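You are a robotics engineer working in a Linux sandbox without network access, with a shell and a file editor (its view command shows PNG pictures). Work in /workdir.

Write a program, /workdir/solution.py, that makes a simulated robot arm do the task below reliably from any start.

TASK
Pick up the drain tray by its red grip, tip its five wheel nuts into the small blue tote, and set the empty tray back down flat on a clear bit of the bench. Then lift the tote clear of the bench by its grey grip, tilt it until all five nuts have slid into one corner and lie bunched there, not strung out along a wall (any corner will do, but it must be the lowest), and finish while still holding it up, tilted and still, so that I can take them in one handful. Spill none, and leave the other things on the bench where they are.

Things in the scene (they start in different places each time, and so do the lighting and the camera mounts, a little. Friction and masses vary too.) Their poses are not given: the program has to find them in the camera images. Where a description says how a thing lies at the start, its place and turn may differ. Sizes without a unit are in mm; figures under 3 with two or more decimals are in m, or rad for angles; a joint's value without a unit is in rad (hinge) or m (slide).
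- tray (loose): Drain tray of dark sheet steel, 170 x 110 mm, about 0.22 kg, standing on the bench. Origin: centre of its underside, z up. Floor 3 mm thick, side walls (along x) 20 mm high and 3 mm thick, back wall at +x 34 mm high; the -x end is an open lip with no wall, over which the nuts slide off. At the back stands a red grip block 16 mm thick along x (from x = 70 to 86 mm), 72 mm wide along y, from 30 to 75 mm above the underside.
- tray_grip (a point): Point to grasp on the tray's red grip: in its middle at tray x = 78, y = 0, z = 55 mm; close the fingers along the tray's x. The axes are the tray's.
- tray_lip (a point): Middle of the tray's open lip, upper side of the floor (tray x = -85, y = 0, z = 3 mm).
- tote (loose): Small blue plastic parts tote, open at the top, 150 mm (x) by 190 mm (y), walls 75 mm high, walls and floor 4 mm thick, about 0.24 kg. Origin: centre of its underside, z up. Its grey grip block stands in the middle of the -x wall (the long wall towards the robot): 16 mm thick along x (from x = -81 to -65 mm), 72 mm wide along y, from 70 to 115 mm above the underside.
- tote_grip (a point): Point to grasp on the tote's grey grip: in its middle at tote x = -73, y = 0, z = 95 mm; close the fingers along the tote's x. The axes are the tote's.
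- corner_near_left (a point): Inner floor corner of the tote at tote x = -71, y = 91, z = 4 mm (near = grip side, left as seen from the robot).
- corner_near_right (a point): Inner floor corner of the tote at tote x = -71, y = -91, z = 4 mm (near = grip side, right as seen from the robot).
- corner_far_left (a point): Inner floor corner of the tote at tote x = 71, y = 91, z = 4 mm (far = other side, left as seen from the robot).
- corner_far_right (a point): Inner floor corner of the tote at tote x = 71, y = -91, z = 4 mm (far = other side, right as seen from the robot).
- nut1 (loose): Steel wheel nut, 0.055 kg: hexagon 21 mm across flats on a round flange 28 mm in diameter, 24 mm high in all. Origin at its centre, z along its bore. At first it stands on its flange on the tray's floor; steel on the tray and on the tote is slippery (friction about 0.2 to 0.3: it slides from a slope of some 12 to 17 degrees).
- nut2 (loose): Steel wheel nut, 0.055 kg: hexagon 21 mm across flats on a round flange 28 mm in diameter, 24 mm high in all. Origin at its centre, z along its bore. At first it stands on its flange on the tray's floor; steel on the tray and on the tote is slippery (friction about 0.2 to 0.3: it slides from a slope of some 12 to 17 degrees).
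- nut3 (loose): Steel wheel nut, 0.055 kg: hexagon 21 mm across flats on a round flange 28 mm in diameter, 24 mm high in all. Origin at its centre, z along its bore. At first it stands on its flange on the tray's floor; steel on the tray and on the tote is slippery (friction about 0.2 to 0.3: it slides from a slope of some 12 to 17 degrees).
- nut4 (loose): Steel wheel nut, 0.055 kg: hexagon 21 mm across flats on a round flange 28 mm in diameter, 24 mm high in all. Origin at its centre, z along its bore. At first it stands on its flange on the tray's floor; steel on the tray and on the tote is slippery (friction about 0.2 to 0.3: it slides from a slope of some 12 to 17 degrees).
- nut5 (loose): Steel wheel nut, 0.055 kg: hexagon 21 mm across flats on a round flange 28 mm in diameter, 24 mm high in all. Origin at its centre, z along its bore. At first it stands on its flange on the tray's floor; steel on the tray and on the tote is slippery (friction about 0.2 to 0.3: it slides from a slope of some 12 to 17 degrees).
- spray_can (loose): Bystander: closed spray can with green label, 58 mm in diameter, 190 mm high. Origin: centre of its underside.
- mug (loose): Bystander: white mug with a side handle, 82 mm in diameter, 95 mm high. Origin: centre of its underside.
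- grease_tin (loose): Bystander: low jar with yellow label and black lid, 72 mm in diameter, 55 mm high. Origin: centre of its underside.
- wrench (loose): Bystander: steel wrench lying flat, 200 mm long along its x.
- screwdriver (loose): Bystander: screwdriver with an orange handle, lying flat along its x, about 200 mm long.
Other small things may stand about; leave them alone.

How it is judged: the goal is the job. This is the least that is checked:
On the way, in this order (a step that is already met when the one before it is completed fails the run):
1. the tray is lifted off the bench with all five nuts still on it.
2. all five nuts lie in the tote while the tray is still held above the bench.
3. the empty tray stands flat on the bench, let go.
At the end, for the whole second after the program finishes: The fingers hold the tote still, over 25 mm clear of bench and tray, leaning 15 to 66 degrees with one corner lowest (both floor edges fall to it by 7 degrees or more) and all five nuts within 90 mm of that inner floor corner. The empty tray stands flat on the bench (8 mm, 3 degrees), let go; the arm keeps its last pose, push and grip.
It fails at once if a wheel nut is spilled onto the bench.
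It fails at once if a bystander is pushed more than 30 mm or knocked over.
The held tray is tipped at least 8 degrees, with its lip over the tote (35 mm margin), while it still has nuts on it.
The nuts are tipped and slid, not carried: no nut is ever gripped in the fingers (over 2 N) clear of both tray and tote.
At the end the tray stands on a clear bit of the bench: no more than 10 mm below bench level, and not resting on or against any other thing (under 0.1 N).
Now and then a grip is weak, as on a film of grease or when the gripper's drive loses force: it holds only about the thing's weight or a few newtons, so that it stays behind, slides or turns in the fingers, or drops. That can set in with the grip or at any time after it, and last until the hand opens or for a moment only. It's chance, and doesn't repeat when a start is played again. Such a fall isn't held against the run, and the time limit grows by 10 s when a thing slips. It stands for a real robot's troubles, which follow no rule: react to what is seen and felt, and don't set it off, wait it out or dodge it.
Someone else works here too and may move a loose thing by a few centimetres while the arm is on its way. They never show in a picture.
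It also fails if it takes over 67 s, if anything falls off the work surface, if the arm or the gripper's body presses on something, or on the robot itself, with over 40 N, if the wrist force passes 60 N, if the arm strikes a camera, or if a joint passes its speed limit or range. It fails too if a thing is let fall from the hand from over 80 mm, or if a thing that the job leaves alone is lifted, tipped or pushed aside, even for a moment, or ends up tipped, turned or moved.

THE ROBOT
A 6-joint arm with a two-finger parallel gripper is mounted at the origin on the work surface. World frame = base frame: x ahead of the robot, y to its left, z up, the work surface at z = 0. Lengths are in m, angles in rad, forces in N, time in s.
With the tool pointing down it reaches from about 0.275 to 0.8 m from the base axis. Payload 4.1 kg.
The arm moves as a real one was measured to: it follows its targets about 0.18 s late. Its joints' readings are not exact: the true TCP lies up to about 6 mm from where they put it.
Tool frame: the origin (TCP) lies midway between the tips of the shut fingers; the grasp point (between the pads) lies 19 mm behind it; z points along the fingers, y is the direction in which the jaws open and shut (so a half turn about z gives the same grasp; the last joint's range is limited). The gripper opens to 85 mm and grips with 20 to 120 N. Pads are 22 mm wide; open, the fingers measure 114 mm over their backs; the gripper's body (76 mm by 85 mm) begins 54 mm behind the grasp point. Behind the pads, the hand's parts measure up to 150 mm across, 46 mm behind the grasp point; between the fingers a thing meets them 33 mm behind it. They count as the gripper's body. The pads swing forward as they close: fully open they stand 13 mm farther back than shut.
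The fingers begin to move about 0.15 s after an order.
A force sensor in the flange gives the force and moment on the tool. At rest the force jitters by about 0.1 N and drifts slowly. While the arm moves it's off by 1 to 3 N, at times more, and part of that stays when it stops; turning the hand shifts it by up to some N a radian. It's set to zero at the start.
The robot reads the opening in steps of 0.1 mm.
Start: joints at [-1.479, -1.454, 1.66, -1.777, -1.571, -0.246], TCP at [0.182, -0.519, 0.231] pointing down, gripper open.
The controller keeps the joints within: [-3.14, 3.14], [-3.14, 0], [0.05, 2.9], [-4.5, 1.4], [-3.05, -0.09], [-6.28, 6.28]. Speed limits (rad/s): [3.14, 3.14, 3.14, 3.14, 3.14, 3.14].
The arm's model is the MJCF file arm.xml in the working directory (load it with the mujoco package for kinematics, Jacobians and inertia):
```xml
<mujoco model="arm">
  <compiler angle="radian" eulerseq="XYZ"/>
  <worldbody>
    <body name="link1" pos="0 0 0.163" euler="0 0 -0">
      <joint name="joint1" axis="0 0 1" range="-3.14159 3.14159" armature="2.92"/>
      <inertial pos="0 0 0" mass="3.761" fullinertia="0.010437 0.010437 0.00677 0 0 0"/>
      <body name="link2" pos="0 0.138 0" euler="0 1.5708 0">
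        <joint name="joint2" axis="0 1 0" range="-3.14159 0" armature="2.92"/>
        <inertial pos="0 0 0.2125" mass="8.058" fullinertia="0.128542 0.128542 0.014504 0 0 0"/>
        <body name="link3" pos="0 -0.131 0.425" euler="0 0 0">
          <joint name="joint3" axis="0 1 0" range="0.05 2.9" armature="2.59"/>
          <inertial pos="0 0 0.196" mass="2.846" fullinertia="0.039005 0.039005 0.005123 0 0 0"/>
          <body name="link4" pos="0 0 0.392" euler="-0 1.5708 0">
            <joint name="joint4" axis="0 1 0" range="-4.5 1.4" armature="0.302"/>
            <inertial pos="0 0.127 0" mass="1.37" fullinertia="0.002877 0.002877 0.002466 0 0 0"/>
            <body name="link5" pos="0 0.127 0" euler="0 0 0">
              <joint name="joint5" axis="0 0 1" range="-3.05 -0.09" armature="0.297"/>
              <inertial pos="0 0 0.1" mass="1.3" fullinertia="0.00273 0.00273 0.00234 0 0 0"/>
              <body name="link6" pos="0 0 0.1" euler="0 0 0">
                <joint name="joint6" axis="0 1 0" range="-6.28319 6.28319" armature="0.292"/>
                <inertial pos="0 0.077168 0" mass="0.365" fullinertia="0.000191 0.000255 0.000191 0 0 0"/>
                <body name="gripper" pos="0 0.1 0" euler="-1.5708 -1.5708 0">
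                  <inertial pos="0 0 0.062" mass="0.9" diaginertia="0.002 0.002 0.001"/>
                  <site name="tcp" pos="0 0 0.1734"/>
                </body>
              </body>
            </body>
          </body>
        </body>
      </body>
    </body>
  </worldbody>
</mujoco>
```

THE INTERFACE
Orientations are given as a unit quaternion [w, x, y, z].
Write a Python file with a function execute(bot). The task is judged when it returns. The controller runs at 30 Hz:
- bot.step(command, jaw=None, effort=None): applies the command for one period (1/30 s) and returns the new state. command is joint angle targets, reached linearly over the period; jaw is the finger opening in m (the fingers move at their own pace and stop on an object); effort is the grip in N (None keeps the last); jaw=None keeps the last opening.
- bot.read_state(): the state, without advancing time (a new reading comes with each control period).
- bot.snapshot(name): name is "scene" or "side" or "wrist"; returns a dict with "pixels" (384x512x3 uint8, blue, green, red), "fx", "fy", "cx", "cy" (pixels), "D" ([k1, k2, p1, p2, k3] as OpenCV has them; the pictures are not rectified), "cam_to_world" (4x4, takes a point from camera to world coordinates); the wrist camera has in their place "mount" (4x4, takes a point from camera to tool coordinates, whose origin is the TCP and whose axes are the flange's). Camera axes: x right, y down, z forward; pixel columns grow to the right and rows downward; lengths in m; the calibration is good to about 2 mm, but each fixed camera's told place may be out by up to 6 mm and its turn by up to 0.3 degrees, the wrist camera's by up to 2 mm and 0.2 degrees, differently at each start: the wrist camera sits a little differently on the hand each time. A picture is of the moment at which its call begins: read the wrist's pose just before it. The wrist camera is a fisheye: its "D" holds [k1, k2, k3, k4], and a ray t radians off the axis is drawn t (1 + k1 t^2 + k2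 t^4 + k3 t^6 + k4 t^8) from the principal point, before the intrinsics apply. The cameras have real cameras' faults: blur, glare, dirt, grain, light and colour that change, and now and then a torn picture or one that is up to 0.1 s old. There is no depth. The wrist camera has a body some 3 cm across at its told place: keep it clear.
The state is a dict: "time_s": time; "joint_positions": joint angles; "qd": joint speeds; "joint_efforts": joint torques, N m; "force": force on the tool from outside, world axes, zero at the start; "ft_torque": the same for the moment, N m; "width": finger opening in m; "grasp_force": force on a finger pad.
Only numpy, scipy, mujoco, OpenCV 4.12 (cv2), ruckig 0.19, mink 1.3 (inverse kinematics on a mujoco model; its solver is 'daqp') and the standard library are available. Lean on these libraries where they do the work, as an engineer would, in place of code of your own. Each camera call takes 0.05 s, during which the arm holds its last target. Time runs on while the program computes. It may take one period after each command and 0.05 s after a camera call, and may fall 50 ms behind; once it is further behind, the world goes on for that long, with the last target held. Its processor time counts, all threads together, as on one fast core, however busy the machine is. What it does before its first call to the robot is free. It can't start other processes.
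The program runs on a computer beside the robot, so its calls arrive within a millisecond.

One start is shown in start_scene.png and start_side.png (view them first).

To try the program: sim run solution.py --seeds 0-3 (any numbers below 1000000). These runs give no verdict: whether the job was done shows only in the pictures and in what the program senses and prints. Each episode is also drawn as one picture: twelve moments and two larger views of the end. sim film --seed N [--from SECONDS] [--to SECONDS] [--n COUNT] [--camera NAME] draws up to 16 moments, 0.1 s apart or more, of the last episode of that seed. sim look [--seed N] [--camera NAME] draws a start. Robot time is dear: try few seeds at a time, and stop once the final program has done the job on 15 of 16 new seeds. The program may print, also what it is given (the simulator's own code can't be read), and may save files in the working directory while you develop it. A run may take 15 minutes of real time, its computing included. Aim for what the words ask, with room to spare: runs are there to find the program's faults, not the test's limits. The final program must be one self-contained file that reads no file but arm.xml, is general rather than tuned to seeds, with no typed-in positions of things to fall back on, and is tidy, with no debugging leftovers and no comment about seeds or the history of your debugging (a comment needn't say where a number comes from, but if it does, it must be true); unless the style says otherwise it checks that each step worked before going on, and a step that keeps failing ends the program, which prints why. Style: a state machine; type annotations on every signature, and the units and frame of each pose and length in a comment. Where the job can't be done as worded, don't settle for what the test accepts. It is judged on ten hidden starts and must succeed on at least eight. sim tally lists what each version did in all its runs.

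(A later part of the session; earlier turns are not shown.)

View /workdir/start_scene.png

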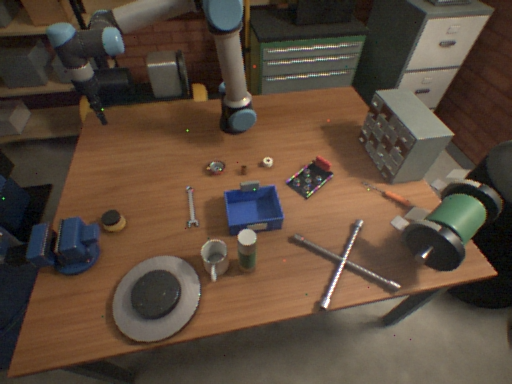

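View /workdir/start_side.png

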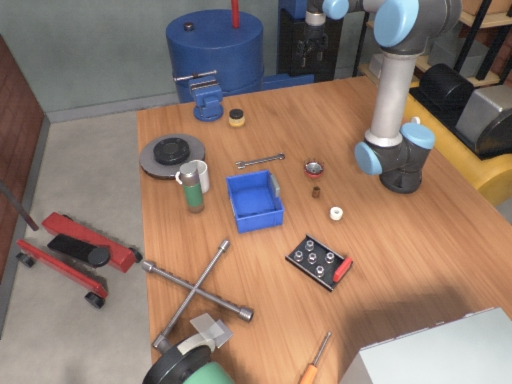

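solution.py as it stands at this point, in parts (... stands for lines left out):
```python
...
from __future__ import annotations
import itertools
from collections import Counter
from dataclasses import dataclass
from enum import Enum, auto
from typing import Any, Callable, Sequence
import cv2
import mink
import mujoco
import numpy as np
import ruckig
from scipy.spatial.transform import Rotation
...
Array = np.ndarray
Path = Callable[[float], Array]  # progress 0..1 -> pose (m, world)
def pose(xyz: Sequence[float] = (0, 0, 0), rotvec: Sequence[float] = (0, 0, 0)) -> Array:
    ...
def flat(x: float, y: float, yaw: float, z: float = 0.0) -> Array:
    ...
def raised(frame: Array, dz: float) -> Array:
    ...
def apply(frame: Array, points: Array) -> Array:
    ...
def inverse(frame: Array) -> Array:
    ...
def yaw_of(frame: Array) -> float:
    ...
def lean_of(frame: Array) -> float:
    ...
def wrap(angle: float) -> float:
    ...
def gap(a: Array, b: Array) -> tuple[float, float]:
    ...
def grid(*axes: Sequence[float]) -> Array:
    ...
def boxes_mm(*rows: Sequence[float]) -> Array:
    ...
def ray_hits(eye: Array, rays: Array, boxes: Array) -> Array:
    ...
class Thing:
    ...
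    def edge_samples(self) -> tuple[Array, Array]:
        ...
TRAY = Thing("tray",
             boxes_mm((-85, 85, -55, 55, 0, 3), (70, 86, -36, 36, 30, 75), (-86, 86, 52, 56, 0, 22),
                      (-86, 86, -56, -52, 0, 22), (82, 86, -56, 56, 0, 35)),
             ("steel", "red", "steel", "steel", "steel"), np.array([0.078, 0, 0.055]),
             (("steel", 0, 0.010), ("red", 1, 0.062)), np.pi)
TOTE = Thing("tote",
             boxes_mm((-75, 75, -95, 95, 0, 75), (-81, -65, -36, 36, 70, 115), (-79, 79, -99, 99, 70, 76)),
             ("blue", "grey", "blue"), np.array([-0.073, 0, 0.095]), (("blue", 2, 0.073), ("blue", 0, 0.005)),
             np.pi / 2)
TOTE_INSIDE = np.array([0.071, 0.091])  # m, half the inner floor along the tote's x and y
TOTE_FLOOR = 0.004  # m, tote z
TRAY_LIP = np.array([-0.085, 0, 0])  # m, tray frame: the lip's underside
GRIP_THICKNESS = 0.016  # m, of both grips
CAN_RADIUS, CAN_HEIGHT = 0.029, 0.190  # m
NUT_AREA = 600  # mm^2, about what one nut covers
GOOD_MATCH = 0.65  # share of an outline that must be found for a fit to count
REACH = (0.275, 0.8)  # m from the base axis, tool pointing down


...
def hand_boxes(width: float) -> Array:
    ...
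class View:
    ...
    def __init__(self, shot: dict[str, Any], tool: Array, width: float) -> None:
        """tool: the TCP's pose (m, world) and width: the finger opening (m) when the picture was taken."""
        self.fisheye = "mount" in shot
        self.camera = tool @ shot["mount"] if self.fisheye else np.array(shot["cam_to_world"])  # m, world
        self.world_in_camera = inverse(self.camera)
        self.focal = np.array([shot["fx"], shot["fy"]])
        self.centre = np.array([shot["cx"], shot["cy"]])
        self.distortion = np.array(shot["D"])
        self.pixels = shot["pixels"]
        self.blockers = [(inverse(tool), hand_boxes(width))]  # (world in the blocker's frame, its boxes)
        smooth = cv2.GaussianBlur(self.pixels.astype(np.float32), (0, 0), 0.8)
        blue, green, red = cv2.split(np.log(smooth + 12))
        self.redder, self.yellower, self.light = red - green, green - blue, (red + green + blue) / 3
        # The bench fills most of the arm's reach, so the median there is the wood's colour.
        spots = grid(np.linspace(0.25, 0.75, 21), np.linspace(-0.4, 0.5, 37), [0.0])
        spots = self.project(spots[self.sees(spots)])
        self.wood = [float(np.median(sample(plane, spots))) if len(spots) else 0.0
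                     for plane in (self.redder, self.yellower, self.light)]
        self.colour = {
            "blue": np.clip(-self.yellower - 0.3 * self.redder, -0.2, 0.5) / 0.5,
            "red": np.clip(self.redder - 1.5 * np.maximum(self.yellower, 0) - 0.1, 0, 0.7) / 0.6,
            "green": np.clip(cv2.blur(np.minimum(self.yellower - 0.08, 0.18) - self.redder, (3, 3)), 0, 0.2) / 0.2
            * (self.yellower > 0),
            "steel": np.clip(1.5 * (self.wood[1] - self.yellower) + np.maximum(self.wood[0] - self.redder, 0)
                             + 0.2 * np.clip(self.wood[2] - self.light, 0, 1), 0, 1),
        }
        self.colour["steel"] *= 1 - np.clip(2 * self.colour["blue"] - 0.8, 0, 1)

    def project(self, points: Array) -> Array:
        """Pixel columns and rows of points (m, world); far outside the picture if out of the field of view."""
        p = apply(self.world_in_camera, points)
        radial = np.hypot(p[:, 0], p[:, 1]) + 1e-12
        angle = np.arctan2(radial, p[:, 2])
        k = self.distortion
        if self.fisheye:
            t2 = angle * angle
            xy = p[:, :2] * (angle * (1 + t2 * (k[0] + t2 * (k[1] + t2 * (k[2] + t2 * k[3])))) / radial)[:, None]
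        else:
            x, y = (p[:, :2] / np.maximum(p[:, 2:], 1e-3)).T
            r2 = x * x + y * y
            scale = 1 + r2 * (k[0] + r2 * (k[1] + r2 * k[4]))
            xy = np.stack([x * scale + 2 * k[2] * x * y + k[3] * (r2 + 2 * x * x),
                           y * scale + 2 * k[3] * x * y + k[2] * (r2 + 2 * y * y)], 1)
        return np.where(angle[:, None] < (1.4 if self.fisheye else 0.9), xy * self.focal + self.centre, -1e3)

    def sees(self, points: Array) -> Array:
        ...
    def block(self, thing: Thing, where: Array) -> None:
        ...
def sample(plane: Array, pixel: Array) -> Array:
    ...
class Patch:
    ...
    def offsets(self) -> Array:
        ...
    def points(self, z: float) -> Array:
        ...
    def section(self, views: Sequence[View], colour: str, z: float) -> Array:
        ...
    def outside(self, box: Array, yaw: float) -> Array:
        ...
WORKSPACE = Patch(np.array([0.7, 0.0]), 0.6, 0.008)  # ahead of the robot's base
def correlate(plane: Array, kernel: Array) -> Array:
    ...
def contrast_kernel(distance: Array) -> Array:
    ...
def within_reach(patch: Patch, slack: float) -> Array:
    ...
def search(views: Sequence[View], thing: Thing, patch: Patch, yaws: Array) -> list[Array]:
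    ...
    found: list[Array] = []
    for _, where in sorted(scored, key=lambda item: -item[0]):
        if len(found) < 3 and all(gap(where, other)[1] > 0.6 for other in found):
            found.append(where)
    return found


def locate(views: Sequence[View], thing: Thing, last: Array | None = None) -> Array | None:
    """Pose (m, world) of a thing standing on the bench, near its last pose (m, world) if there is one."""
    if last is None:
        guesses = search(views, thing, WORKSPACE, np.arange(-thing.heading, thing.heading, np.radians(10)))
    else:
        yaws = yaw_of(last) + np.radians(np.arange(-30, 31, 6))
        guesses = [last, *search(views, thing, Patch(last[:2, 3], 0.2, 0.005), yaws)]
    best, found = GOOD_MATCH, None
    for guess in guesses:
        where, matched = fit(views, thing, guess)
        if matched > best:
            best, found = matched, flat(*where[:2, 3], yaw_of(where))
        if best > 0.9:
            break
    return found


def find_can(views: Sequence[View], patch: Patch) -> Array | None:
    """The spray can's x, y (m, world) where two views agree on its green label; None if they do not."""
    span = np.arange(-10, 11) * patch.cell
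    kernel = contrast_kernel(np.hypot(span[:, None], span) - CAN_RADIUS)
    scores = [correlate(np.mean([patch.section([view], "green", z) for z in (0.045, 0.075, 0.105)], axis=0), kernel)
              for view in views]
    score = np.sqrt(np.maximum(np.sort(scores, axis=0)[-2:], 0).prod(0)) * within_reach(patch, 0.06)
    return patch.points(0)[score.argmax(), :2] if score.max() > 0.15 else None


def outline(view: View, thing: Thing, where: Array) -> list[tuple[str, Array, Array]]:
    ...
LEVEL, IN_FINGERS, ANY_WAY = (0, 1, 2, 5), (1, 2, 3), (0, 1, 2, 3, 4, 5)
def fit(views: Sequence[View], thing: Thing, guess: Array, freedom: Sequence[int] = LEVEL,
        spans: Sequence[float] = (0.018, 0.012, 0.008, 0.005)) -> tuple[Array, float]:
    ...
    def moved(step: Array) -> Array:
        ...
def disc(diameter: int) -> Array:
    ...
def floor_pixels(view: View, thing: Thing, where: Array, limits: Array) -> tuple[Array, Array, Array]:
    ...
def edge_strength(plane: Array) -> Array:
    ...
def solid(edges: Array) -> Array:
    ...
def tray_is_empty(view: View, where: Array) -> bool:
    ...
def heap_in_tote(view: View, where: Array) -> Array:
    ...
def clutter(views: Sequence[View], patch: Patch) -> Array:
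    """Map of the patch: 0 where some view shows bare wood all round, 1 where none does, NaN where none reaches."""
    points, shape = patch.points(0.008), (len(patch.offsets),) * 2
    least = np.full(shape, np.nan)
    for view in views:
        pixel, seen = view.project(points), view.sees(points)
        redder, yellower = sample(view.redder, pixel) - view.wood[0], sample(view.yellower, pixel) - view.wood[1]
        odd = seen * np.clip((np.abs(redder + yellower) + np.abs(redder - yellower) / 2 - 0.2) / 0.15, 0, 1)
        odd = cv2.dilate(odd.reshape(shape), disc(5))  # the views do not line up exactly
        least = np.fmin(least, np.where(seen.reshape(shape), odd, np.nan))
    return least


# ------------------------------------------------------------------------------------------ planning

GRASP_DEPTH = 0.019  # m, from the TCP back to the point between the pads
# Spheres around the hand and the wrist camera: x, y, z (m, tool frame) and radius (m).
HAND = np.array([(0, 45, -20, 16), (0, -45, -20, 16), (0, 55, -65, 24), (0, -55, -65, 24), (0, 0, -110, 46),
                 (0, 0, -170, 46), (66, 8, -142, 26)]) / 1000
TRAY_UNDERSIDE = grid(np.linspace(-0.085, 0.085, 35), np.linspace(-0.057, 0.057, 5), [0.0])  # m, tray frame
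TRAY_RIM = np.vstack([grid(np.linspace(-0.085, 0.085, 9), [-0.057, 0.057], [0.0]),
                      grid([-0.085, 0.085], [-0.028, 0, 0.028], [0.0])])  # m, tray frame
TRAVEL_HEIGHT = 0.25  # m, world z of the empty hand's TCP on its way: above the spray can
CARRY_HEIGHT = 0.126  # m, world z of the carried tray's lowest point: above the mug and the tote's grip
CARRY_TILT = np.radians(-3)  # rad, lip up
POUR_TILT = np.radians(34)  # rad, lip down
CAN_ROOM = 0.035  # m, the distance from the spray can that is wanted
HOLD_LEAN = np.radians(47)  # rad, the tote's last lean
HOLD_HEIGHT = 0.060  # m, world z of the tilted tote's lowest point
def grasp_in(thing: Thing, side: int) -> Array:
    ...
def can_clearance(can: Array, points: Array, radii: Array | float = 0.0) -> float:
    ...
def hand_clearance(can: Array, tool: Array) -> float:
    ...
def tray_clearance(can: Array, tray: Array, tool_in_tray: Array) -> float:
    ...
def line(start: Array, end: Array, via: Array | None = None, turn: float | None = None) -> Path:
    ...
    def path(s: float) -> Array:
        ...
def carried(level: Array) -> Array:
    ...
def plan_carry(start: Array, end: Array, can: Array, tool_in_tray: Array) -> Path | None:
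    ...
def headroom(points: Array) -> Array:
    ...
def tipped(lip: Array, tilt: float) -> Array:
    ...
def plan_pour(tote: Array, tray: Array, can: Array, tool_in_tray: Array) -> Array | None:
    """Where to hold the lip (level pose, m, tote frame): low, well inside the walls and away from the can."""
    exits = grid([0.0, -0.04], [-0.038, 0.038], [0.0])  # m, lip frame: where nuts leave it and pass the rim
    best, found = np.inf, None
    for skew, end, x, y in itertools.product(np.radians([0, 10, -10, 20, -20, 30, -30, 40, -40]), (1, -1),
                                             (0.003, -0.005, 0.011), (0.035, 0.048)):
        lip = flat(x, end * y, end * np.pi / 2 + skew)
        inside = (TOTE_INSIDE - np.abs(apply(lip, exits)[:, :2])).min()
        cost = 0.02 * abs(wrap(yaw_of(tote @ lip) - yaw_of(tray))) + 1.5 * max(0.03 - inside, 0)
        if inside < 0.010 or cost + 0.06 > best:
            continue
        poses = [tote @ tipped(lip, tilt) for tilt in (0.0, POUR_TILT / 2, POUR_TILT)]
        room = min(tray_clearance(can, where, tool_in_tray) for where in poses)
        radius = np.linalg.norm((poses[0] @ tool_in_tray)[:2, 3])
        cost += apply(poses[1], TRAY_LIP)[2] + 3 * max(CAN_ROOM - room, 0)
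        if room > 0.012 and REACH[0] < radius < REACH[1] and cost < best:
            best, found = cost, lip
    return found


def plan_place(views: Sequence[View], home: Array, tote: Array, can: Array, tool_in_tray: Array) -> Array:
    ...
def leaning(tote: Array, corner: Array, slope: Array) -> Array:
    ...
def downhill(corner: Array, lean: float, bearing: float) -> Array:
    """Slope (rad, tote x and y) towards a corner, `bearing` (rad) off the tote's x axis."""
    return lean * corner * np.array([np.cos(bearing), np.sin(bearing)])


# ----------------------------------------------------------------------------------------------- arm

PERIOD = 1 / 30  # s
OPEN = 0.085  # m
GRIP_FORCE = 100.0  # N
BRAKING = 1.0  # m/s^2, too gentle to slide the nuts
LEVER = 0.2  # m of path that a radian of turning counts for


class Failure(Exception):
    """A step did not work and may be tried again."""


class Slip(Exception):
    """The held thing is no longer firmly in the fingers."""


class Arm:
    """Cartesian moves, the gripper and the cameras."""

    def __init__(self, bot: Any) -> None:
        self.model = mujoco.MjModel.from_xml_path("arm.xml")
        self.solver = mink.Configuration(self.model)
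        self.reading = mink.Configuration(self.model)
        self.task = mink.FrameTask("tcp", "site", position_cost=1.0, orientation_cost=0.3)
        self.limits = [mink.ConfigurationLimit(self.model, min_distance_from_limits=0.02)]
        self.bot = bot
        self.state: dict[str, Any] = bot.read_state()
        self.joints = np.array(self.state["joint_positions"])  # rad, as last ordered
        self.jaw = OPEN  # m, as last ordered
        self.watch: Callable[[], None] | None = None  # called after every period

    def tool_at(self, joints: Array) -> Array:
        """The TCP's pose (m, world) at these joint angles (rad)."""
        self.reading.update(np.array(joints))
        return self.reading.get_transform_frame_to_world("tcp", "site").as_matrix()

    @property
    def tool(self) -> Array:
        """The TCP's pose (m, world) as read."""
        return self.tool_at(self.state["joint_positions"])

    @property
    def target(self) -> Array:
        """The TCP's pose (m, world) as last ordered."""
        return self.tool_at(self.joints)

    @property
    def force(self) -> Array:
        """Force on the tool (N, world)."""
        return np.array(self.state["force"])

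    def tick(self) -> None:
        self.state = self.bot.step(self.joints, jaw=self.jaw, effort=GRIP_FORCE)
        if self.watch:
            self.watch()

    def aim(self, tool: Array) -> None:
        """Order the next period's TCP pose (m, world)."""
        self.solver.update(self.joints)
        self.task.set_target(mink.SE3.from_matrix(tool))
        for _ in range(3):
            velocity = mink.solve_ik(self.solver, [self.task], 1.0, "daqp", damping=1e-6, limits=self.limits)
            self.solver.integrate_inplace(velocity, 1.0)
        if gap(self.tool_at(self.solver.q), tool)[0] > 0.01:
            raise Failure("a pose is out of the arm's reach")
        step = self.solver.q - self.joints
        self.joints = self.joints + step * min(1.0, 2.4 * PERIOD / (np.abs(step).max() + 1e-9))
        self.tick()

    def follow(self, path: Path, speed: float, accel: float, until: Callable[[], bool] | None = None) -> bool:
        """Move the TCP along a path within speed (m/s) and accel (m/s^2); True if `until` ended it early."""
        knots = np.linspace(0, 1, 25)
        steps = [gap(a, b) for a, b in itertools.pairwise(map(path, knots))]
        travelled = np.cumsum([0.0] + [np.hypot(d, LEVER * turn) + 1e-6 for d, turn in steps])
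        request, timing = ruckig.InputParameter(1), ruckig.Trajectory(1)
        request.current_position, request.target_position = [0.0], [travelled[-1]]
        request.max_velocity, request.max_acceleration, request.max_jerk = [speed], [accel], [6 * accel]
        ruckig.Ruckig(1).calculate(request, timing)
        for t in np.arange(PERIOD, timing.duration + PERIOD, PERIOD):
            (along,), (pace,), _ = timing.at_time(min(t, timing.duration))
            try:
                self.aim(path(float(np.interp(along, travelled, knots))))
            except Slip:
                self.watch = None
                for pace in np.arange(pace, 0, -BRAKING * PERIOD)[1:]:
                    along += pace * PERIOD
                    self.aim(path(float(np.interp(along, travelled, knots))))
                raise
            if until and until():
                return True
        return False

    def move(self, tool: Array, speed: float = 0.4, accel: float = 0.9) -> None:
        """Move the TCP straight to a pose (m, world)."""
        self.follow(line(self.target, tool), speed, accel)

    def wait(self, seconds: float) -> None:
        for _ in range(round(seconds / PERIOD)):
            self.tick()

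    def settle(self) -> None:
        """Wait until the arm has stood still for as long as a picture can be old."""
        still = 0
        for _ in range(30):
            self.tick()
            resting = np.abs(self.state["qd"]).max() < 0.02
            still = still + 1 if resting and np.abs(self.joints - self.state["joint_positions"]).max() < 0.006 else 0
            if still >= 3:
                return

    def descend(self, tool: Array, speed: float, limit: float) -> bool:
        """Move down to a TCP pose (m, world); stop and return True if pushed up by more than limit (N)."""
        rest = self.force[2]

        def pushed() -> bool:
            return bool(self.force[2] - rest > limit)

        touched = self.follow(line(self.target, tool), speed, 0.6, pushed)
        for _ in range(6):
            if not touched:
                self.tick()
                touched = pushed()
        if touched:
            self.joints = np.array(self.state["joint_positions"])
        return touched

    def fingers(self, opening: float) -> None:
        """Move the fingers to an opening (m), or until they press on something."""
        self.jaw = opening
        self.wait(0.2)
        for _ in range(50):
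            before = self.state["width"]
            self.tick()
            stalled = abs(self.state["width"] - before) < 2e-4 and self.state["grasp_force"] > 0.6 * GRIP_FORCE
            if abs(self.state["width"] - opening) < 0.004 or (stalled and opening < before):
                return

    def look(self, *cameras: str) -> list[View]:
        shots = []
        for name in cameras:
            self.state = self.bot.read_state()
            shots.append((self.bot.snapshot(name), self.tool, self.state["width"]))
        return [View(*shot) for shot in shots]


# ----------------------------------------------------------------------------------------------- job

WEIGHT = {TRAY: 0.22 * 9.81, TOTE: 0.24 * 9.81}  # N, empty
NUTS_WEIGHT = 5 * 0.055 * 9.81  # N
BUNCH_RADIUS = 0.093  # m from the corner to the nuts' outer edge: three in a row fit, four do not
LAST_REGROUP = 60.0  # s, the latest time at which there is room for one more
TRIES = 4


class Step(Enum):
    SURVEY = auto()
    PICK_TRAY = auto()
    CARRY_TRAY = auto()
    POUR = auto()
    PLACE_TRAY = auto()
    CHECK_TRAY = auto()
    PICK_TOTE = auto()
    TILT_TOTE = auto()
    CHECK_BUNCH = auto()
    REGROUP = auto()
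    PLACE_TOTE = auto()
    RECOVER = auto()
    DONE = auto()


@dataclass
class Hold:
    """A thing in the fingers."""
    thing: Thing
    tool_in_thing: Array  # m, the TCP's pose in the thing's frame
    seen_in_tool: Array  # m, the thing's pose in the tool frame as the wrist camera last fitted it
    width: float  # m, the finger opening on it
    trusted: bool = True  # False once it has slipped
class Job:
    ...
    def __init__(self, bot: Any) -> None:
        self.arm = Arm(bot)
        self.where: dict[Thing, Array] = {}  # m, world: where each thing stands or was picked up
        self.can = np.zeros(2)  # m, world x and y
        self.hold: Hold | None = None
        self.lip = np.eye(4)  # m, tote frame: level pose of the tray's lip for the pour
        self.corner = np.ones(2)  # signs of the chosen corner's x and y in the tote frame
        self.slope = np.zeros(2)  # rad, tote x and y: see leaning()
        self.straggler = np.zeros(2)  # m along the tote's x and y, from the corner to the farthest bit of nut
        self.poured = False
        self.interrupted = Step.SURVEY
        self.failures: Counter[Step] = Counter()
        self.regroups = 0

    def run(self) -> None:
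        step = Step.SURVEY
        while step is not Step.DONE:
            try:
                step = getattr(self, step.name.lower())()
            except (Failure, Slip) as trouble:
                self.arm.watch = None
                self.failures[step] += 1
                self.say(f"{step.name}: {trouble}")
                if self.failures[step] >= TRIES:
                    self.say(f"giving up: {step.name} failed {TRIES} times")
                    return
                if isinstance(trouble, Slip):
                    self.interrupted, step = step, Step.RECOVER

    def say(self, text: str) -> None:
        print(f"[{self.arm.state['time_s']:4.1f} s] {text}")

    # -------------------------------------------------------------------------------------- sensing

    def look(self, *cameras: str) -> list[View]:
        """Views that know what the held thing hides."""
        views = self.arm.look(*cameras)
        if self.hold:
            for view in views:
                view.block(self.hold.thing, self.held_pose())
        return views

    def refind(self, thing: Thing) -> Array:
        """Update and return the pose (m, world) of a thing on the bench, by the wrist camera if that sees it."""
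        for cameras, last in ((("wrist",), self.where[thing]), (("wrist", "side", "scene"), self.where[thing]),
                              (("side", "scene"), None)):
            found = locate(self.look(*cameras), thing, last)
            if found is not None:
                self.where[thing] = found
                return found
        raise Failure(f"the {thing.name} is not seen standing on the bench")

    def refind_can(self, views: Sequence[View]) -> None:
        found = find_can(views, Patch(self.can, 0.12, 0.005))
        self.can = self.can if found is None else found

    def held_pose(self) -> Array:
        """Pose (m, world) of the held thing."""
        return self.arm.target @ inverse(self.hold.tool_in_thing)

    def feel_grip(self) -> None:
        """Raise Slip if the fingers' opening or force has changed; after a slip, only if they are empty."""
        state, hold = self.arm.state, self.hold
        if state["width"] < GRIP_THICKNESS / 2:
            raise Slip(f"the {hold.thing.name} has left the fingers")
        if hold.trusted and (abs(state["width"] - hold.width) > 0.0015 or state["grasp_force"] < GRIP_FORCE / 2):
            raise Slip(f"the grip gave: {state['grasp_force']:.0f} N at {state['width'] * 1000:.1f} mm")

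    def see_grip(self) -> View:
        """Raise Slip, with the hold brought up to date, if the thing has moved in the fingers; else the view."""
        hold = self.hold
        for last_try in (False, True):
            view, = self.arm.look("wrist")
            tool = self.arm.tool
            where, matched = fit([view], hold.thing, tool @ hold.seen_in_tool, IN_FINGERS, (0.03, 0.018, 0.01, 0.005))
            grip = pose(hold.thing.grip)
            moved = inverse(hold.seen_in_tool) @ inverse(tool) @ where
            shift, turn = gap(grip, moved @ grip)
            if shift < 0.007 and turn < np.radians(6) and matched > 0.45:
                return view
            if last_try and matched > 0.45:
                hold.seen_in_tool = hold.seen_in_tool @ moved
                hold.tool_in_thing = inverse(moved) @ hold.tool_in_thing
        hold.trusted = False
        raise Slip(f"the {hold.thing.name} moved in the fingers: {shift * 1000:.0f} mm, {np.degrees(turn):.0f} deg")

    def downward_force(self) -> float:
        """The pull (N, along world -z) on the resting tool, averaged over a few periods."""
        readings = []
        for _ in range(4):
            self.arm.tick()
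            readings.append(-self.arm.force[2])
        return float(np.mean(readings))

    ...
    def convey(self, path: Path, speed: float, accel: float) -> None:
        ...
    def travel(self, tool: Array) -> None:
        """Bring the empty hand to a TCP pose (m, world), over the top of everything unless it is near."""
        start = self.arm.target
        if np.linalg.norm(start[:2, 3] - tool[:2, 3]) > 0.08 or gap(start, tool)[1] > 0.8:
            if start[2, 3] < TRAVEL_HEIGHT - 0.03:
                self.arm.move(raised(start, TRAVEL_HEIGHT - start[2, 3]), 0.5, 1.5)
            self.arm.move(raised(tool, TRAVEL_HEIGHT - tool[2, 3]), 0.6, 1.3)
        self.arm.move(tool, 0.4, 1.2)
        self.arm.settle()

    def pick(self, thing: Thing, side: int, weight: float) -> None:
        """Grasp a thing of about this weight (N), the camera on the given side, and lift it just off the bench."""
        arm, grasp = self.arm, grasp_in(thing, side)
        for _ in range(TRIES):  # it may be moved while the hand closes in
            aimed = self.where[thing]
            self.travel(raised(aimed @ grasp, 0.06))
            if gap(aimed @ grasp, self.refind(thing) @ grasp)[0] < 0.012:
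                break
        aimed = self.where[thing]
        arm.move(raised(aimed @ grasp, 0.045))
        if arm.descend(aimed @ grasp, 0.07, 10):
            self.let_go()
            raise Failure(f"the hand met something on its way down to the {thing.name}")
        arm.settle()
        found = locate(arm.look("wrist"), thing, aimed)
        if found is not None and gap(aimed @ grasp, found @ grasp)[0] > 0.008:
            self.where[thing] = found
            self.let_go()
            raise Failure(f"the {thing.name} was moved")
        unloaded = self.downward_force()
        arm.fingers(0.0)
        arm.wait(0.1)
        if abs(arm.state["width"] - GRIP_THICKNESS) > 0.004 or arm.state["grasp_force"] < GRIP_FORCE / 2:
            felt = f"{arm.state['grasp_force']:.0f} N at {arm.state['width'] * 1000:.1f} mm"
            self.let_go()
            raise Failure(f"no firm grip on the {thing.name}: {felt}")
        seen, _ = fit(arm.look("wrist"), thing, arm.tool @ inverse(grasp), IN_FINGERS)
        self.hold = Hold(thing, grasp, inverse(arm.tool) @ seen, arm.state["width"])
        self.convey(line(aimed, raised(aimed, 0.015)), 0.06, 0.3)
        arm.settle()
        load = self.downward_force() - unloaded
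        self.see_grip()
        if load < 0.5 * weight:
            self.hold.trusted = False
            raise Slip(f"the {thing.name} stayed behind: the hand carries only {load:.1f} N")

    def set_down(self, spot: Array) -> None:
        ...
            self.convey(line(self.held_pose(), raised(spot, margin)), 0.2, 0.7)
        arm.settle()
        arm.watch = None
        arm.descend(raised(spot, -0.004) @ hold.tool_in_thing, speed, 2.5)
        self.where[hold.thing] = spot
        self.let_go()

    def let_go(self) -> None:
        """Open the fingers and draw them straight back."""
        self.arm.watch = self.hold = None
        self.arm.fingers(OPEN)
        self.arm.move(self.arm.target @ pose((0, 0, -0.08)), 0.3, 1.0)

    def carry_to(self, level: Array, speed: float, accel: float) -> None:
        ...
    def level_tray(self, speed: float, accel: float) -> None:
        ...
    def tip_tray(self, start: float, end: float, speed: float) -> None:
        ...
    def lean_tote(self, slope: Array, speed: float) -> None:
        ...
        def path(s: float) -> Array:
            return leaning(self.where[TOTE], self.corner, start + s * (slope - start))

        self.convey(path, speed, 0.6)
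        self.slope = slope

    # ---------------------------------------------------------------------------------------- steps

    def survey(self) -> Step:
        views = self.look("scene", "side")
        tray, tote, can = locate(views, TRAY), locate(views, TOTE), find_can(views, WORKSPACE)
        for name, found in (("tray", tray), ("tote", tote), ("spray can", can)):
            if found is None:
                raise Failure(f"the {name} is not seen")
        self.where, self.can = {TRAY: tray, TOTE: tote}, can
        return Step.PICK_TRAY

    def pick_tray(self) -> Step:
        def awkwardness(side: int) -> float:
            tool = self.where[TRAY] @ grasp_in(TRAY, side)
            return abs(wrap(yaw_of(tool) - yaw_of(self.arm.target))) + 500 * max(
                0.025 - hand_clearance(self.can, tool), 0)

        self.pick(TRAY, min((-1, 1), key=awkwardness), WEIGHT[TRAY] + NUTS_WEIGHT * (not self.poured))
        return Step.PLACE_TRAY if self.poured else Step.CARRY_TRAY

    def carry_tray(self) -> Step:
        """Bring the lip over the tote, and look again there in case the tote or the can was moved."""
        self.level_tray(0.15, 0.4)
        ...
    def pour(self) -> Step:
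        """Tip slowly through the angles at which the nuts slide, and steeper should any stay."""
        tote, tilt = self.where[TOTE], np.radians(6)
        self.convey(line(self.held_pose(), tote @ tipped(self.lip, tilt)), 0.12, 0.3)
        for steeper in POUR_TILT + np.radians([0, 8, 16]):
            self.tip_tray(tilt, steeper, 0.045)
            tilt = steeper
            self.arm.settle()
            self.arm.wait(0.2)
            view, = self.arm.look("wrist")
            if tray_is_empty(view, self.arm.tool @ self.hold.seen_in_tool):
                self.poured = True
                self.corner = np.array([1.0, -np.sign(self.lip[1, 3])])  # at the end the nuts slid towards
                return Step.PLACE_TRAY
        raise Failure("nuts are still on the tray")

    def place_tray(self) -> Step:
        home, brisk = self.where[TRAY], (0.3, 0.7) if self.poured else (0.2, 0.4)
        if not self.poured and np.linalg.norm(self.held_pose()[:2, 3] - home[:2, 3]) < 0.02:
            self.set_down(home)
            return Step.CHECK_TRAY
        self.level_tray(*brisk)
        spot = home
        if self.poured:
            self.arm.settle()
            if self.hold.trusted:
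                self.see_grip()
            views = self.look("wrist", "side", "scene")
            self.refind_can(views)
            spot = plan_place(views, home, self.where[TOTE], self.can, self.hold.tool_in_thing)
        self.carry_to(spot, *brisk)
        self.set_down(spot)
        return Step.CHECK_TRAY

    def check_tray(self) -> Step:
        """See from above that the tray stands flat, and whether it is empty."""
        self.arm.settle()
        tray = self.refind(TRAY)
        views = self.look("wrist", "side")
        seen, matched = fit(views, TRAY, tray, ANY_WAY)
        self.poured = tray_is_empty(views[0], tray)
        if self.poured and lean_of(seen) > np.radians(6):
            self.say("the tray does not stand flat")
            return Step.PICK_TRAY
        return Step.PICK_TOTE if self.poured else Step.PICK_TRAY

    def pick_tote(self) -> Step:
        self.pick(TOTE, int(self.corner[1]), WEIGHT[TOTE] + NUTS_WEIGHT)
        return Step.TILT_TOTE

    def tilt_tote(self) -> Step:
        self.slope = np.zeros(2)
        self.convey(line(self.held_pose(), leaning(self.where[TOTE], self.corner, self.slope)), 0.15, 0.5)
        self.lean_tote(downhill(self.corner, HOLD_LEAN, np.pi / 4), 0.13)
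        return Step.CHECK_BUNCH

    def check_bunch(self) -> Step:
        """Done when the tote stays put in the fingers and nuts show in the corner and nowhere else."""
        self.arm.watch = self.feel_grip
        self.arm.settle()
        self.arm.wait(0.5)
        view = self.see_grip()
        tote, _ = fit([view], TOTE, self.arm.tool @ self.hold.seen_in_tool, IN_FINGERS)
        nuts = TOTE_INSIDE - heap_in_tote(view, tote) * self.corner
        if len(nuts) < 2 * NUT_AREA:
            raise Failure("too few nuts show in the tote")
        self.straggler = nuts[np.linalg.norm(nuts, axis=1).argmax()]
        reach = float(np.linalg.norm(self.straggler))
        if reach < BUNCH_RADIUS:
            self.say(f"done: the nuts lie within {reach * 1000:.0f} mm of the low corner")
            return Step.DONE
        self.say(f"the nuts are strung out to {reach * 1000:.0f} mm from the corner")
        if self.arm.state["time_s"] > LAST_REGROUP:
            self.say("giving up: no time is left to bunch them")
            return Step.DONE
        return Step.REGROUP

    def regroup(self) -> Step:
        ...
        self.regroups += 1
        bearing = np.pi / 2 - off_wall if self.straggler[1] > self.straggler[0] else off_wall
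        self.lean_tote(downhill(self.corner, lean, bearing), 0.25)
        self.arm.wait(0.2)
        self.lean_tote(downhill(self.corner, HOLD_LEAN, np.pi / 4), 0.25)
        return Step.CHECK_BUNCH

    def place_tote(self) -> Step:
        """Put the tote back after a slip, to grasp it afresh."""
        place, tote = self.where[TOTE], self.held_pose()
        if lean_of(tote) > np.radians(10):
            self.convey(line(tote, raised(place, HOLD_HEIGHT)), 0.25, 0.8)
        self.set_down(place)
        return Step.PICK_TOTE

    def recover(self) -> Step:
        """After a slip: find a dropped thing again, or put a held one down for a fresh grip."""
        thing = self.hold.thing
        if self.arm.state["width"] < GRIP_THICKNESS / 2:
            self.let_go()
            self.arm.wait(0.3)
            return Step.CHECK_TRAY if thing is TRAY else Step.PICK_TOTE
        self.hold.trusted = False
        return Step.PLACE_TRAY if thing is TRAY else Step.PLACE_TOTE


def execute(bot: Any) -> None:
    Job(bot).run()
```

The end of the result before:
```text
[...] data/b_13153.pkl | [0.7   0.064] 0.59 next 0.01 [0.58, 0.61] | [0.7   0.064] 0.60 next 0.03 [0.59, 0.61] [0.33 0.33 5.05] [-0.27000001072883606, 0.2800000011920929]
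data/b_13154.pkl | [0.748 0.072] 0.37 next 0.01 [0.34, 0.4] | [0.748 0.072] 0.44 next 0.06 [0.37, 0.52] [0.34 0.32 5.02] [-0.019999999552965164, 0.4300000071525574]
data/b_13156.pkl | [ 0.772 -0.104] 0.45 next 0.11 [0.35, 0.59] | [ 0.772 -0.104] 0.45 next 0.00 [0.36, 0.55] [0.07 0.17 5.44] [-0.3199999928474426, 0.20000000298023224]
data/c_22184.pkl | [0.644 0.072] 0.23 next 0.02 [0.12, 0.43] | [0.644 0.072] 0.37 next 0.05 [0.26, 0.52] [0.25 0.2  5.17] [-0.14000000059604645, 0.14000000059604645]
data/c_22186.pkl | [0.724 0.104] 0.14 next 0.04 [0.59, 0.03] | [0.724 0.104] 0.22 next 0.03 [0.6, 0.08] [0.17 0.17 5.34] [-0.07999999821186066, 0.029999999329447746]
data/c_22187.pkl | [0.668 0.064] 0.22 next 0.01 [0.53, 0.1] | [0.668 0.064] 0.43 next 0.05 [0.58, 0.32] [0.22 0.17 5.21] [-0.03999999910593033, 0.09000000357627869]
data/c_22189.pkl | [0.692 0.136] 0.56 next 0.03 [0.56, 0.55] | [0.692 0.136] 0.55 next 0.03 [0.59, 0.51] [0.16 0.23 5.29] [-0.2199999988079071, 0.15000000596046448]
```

```bash
cd /workdir; python - <<'E'
s=open('dev/src.py').read()
def rep(a,b,n=1):
    global s
    assert s.count(a)>=1,a
    s=s.replace(a,b)
def between(a,b,new):
    global s
    i=s.index(a); j=s.index(b,i); s=s[:i]+new+s[j:]
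between('        self.colour = {','    def project(','''        duller = self.wood[0] - self.redder, self.wood[1] - self.yellower
        blue = np.clip(-self.yellower - 0.3 * self.redder, -0.2, 0.5) / 0.5
        green = cv2.blur(duller[0] - np.maximum(duller[1] + 0.06, 0.08), (3, 3)) * (self.yellower > -0.15)
        steel = 1.5 * duller[1] + np.maximum(duller[0], 0) + 0.2 * np.clip(self.wood[2] - self.light, 0, 1)
        self.colour = {  # about 1 on that colour, and 0 or less on wood
            "blue": blue,
            "red": np.clip(self.redder - 1.5 * np.maximum(self.yellower, 0) - 0.1, 0, 0.7) / 0.6,
            "green": np.clip(green / 0.17, 0, 1),
            "steel": np.clip(steel, 0, 1) * (1 - np.clip(2 * blue - 0.8, 0, 1)),
        }

''')
rep('''        blue, green, red = cv2.split(np.log(smooth + 12))
        self.redder, self.yellower, self.light = red - green, green - blue, (red + green + blue) / 3
''','''        b, g, r = cv2.split(np.log(smooth + 12))
        self.redder, self.yellower, self.light = r - g, g - b, (r + g + b) / 3
''')
rep("score.max() > 0.15 else","score.max() > 0.13 else")
rep("cost = 0.02 * abs(wrap(yaw_of(tote @ lip) - yaw_of(tray))) + 1.5 * max(0.03 - inside, 0)",
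    "swing = abs(wrap(yaw_of(tote @ lip) - yaw_of(tray)))\n        cost = 0.02 * swing + 0.03 * abs(skew) + 1.5 * max(0.03 - inside, 0)  # m of lip height that it is worth")
rep('''def disc(''','''def best_fit(views: Sequence[View], thing: Thing, guesses: Sequence[Array], freedom: Sequence[int],
             enough: float) -> tuple[Array, float]:
    """The best fit from several guesses (m, world), stopping at the first whose matched share is enough."""
    best = (guesses[0], 0.0)
    for guess in guesses:
        best = max(best, fit(views, thing, guess, freedom), key=lambda result: result[1])
        if best[1] > enough:
            break
    return best


def locate(views: Sequence[View], thing: Thing, last: Array | None = None) -> Array | None:
    """Pose (m, world) of a thing standing on the bench, near its last pose (m, world) if there is one."""
    if last is None:
        guesses = search(views, thing, WORKSPACE, np.arange(-thing.heading, thing.heading, np.radians(10)))
    else:
        yaws = yaw_of(last) + np.radians(np.arange(-30, 31, 6))
        guesses = [last, *search(views, thing, Patch(last[:2, 3], 0.2, 0.005), yaws)]
    where, matched = best_fit(views, thing, guesses, LEVEL, 0.9)
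    return flat(*where[:2, 3], yaw_of(where)) if matched > GOOD_MATCH else None


def locate_fallen_tray(views: Sequence[View], last: Array) -> Array | None:
    """Pose (m, world) of the tray lying at any tilt near its last pose (m, world)."""
    patch = Patch(apply(last, TRAY.grip)[:2], 0.16, 0.006)
    heights = np.arange(0.03, 0.19, 0.01)
    red = np.array([cv2.blur(patch.section(views, "red", z) ** 2, (5, 5)).ravel() for z in heights])
    level, cell = np.unravel_index(red.argmax(), red.shape)
    grip = patch.points(heights[level])[cell]
    floor = grid(np.linspace(-0.075, 0.06, 8), np.linspace(-0.045, 0.045, 5), [0.005])  # m, tray frame
    around = np.vstack([TRAY_RIM * (1.2, 1.3, 1), TRAY_RIM * (1.3, 1.5, 1)])  # m, tray frame

    def steeliness(points: Array) -> float:
        return float(np.mean([sample(view.colour["steel"], view.project(points)) for view in views]))

    guesses = [flat(*grip[:2], yaw_of(last) + yaw, grip[2]) @ pose(rotvec=(roll, pitch, 0)) @ pose(-TRAY.grip)
               for yaw, pitch, roll in np.radians(grid(range(-45, 46, 15), range(-48, 49, 12), (-20, 0, 20)))]
    guesses = [where for where in guesses if apply(where, TRAY_RIM)[:, 2].min() > -0.02]
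    guesses.sort(key=lambda where: steeliness(apply(where, around)) - steeliness(apply(where, floor)))
    if not guesses:
        return None
    where, matched = best_fit(views, TRAY, guesses[:5], ANY_WAY, 0.85)
    return where if matched > 0.5 else None


def disc(''')
between('def locate(views','def find_can','')
between('TRAY_UNDERSIDE =','TRAVEL_HEIGHT','')
rep('GRIP_THICKNESS = 0.016','''TRAY_UNDERSIDE = grid(np.linspace(-0.085, 0.085, 35), np.linspace(-0.057, 0.057, 5), [0.0])  # m, tray frame
TRAY_RIM = np.vstack([grid(np.linspace(-0.085, 0.085, 9), [-0.057, 0.057], [0.0]),
                      grid([-0.085, 0.085], [-0.028, 0, 0.028], [0.0])])  # m, tray frame
GRIP_THICKNESS = 0.016''')
# arm: collision stop
rep('''        for t in np.arange(PERIOD, timing.duration''','''        before = self.force
        for t in np.arange(PERIOD, timing.duration''')
rep('''            if until and until():
                return True
''','''            if until and until():
                return True
            if np.linalg.norm(self.force - before) > KNOCK:
                self.halt()
                raise Failure("the hand pressed on something")
''')
rep('''            self.joints = np.array(self.state["joint_positions"])
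        return touched
''','''            self.halt()
        return touched
''')
rep('''    def wait(self''','''    def halt(self) -> None:
        """Stay where the arm is now instead of where it was last ordered."""
        self.joints = np.array(self.state["joint_positions"])

    def wait(self''')
rep("LEVER = 0.2","KNOCK = 25.0  # N, a change of force during a move that stops it\nLEVER = 0.2")
# job
rep("        self.interrupted = Step.SURVEY\n","")
rep("self.interrupted, step = step, Step.RECOVER","step = Step.RECOVER")
rep("NUTS_WEIGHT = 5 * 0.055 * 9.81  # N\n","")
rep("        self.poured = False\n","        self.home = np.eye(4)  # m, world: where the tray last stood clear\n        self.poured = False\n        self.fallen = False  # the tray was dropped and has not been set down since\n")
between('    def refind(self','    def refind_can','''    def refind(self, thing: Thing) -> Array:
        """Update and return the pose (m, world) of a thing that is not held, by the wrist camera if that sees it."""
        last = self.where[thing]
        for cameras, near in ((("wrist",), last), (("wrist", "side", "scene"), last), (("side", "scene"), None)):
            if lean_of(last) > 0:
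                where, matched = fit(self.look("wrist", "side", "scene"), thing, last, ANY_WAY)
                found = where if matched > 0.45 else None
            else:
                found = locate(self.look(*cameras), thing, near)
            if found is not None:
                self.where[thing] = found
                return found
        raise Failure(f"the {thing.name} is not seen")

''')
between('    def see_grip(','    def downward_force','''    def see_grip(self, shift_limit: float = 0.007, turn_limit: float = 0.1) -> tuple[View, Array]:
        """Look at the held thing: the view and its pose (m, world) there.

        If two pictures in a row show it moved in the fingers beyond the limits (m, rad), the hold is brought up
        to date, and Slip is raised unless it had slipped before.
        """
        hold, grip = self.hold, pose(self.hold.thing.grip)
        for _ in range(2):
            view, = self.arm.look("wrist")
            expected = self.arm.tool @ hold.seen_in_tool
            guesses = [expected @ grip @ pose((0, 0, -slide), (roll, 0, 0)) @ inverse(grip)
                       for roll, slide in grid((0, 0.3, -0.3, 0.6, -0.6), (0, 0.02))]
            where, matched = fit([view], hold.thing, expected, IN_FINGERS)
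            if matched < 0.75 * hold.matched:
                where, matched = best_fit([view], hold.thing, guesses, IN_FINGERS, 0.9 * hold.matched)
            shift, turn = gap(expected @ grip, where @ grip)
            DBG(self, 'see_grip', round(shift*1e3,1), round(np.degrees(turn),1), round(matched,2))
            if shift < shift_limit and turn < turn_limit:
                return view, where
        moved = inverse(expected) @ where
        hold.seen_in_tool, hold.tool_in_thing = hold.seen_in_tool @ moved, inverse(moved) @ hold.tool_in_thing
        if hold.trusted:
            raise Slip(f"the {hold.thing.name} moved in the fingers: {shift * 1000:.0f} mm, {np.degrees(turn):.0f} deg")
        return view, where

''')
rep("    width: float  # m, the finger opening on it\n","    matched: float  # the share of its outline found in the first such fit\n    width: float  # m, the finger opening on it\n")
between('    def pick(self','    def let_go','''    def pick(self, thing: Thing, side: int) -> None:
        """Grasp a thing with the camera on the given side of it, and lift it just off what it lies on."""
        arm, grasp = self.arm, grasp_in(thing, side)
        arm.jaw = OPEN if lean_of(self.where[thing]) == 0 else 0.6 * OPEN  # leaning, a finger is near the bench
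        for _ in range(TRIES):  # it may be moved while the hand closes in
            aimed = self.where[thing] @ grasp
            self.travel(aimed @ pose((0, 0, -0.06)))
            if gap(aimed, self.refind(thing) @ grasp)[0] < 0.012:
                break
        where = self.where[thing]
        arm.move(where @ grasp @ pose((0, 0, -0.045)))
        if arm.descend(where @ grasp, 0.07, 10):
            self.let_go()
            raise Failure(f"the hand met something on its way down to the {thing.name}")
        arm.settle()
        found = locate(arm.look("wrist"), thing, where) if lean_of(where) == 0 else None
        if found is not None and gap(where @ grasp, found @ grasp)[0] > 0.008:
            self.where[thing] = found
            self.let_go()
            raise Failure(f"the {thing.name} was moved")
        unloaded = self.downward_force()
        arm.fingers(0.0)
        arm.wait(0.1)
        if abs(arm.state["width"] - GRIP_THICKNESS) > 0.004 or arm.state["grasp_force"] < GRIP_FORCE / 2:
            felt = f"{arm.state['grasp_force']:.0f} N at {arm.state['width'] * 1000:.1f} mm"
            self.let_go()
            raise Failure(f"no firm grip on the {thing.name}: {felt}")
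        seen, matched = fit(arm.look("wrist"), thing, arm.tool @ inverse(grasp), IN_FINGERS)
        self.hold = Hold(thing, grasp, inverse(arm.tool) @ seen, matched, arm.state["width"])
        if thing is TRAY and not self.fallen:
            self.home = where
        self.convey(line(where, raised(where, 0.015)), 0.06, 0.3)
        arm.settle()
        load = self.downward_force() - unloaded
        DBG(self,'load',load)
        self.see_grip()
        if load < 0.5 * WEIGHT[thing]:
            raise Slip(f"the {thing.name} stayed behind: the hand carries only {load:.1f} N")

    def set_down(self, spot: Array) -> None:
        """Lower the held thing to a level pose (m, world) until the bench is felt, and let go."""
        arm, hold = self.arm, self.hold
        if not hold.trusted:  # it may hang as much as the grip's height lower than it did
            self.lower_to(spot, 0.045)
            self.see_grip(0.004, 0.05)
        self.lower_to(spot, 0.008 if hold.trusted else 0.014)
        arm.watch = None
        arm.descend(raised(spot, -0.004) @ hold.tool_in_thing, 0.015 if hold.trusted else 0.022, 2.5)
        DBG(self,'touch z',(arm.tool@inverse(hold.tool_in_thing))[2,3])
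        self.where[hold.thing] = spot
        self.let_go()

    def lower_to(self, spot: Array, height: float) -> None:
        """Bring the held thing to rest level and at most this high (m) above a pose on the bench (m, world)."""
        start = self.held_pose()
        self.convey(line(start, raised(spot, float(np.clip(start[2, 3], 0, height)))), 0.2, 0.7)
        self.arm.settle()

''')
rep('''        self.arm.fingers(OPEN)
''','''        self.arm.fingers(max(self.arm.jaw, 0.6 * OPEN))
''')
between('    def survey(','    def pick_tray','''    def survey(self) -> Step:
        """Find the things with the fixed cameras; failing that, add a look from above."""
        cameras = ["scene", "side"]
        if self.failures[Step.SURVEY]:
            self.travel(pose((np.mean(REACH), 0, TRAVEL_HEIGHT + 0.1), (np.pi, 0, 0)))
            cameras.append("wrist")
        views = self.look(*cameras)
        tray, tote, can = locate(views, TRAY), locate(views, TOTE), find_can(views, WORKSPACE)
        for name, found in (("tray", tray), ("tote", tote), ("spray can", can)):
            if found is None:
                raise Failure(f"the {name} is not seen")
        self.where, self.can = {TRAY: tray, TOTE: tote}, can
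        return Step.PICK_TRAY

''')
rep(", WEIGHT[TRAY] + NUTS_WEIGHT * (not self.poured))",")"); rep(", WEIGHT[TOTE] + NUTS_WEIGHT)",")")
rep('''                self.corner = np.array([1.0, -np.sign(self.lip[1, 3])])  # at the end the nuts slid towards
''','')
rep('''np.radians(6)
        self.convey(''','''np.radians(6)
        self.corner = np.array([1.0, -np.sign(self.lip[1, 3])])  # far side, at the end that the nuts slide towards
        self.convey(''')
between('    def place_tray','    def pick_tote','''    def place_tray(self) -> Step:
        """Set the tray down: empty, on the clearest spot; after a slip with nuts on it, back where it stood."""
        spot, pace = self.home, (0.3, 0.7) if self.poured else (0.2, 0.4)
        if self.poured or np.linalg.norm(self.held_pose()[:2, 3] - spot[:2, 3]) > 0.02:
            self.level_tray(*pace)
            if self.poured:
                self.arm.settle()
                self.see_grip()
                views = self.look("wrist", "side", "scene")
                self.refind_can(views)
                spot = plan_place(views, self.home, self.where[TOTE], self.can, self.hold.tool_in_thing)
                DBG(self,'home',S(self.home),'spot',S(spot))
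            self.carry_to(spot, *pace)
        self.set_down(spot)
        self.fallen = False
        return Step.CHECK_TRAY

    def check_tray(self) -> Step:
        """See from above that the tray stands flat and empty."""
        self.arm.settle()
        tray = self.refind(TRAY)
        views = self.look("wrist", "side")
        seen, _ = fit(views, TRAY, tray, ANY_WAY)
        self.poured = tray_is_empty(views[0], tray)
        DBG(self,'tray',S(seen),self.poured)
        if self.poured and lean_of(seen) > np.radians(5):
            self.complain(Step.PLACE_TRAY, "the tray does not stand flat")
            return Step.PICK_TRAY
        return Step.PICK_TOTE if self.poured else Step.PICK_TRAY

    def find_fallen_tray(self) -> Step:
        """Find a dropped tray, flat or leaning, to pick it up again."""
        self.arm.settle()
        views = self.look("wrist", "side", "scene")
        last = self.where[TRAY]
        standing = locate(views, TRAY, flat(*last[:2, 3], yaw_of(last)))
        lying = locate_fallen_tray(views, last)
        DBG(self,'fallen',S(standing),S(lying))
        if standing is None and lying is None:
            raise Failure("the fallen tray is not seen")
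        is_flat = standing is not None and (lying is None or lean_of(lying) < np.radians(8))
        self.where[TRAY] = standing if is_flat else lying
        return Step.PICK_TRAY

''')
rep("    PICK_TOTE = auto()","    FIND_FALLEN_TRAY = auto()\n    PICK_TOTE = auto()")
between('    def run(self','    def say','''    def run(self) -> None:
        step = Step.SURVEY
        while step is not Step.DONE:
            try:
                step = getattr(self, step.name.lower())()
            except Failure as trouble:
                self.complain(step, str(trouble))
            except Slip as trouble:
                self.complain(step, str(trouble))
                step = Step.RECOVER
            for failing, count in self.failures.items():
                if count >= TRIES:
                    self.say(f"giving up: {failing.name} failed {count} times")
                    return

    def complain(self, step: Step, why: str) -> None:
        self.failures[step] += 1
        self.say(f"{step.name}: {why}")

''')
between('''        self.arm.wait(0.5)
        view = self.see_grip()''','        nuts = TOTE_INSIDE','''        _, earlier = self.see_grip(0.005, 0.06)
        self.arm.wait(0.4)
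        view, tote = self.see_grip(0.005, 0.06)
        shift, turn = gap(earlier, tote)
        DBG(self,'creep',shift*1e3,np.degrees(turn))
        if shift > 0.002 or turn > np.radians(1):
            raise Failure("the tote does not hold still")
''')
between('    def place_tote','def execute','''    def place_tote(self) -> Step:
        """Put the tote back after a slip, to grasp it afresh."""
        place = self.where[TOTE]
        if lean_of(self.held_pose()) > np.radians(10):
            self.arm.settle()
            self.see_grip(0.004, 0.05)
            start = self.held_pose()
            end = raised(place, HOLD_HEIGHT)
            self.convey(line(start, end), 0.25, 0.8)
        self.set_down(place)
        return Step.PICK_TOTE

    def recover(self) -> Step:
        """After a slip: find a dropped thing again, or put a held one down for a fresh grip."""
        thing, self.hold.trusted = self.hold.thing, False
        if self.arm.state["width"] > GRIP_THICKNESS / 2:
            return Step.PLACE_TRAY if thing is TRAY else Step.PLACE_TOTE
        if thing is TRAY:
            self.where[TRAY], self.fallen = self.held_pose(), True
        self.arm.watch = self.hold = None
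        self.arm.jaw = OPEN
        tool = self.arm.target
        self.arm.move(flat(*tool[:2, 3], yaw_of(tool), TRAVEL_HEIGHT) @ pose(rotvec=(np.pi, 0, 0)), 0.3, 1.0)
        return Step.FIND_FALLEN_TRAY if thing is TRAY else Step.PICK_TOTE


''')
rep('''            start = self.held_pose()
            end = raised(place, HOLD_HEIGHT)
            self.convey(line(start, end), 0.25, 0.8)''','''            self.convey(line(self.held_pose(), raised(place, HOLD_HEIGHT)), 0.25, 0.8)''')
rep("self.arm.fingers(max(self.arm.jaw, 0.6 * OPEN))","self.arm.fingers(max(self.arm.jaw, 0.6 * OPEN))")
open('dev/src.py','w').write(s)
E
grep -n "lean_of(" dev/src.py | head -20; python -c "
import sys; sys.path.insert(0,'dev'); from src import *
print(max(lean_of(flat(0,0,y)) for y in np.linspace(-3,3,1000)))"
```

```text
61:def lean_of(frame: Array) -> float:
896:            if lean_of(last) > 0:
975:        arm.jaw = OPEN if lean_of(self.where[thing]) == 0 else 0.6 * OPEN  # leaning, a finger is near the bench
987:        found = locate(arm.look("wrist"), thing, where) if lean_of(where) == 0 else None
1154:        if self.poured and lean_of(seen) > np.radians(5):
1169:        is_flat = standing is not None and (lying is None or lean_of(lying) < np.radians(8))
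1221:        if lean_of(self.held_pose()) > np.radians(10):
3.332000937312528e-08
```

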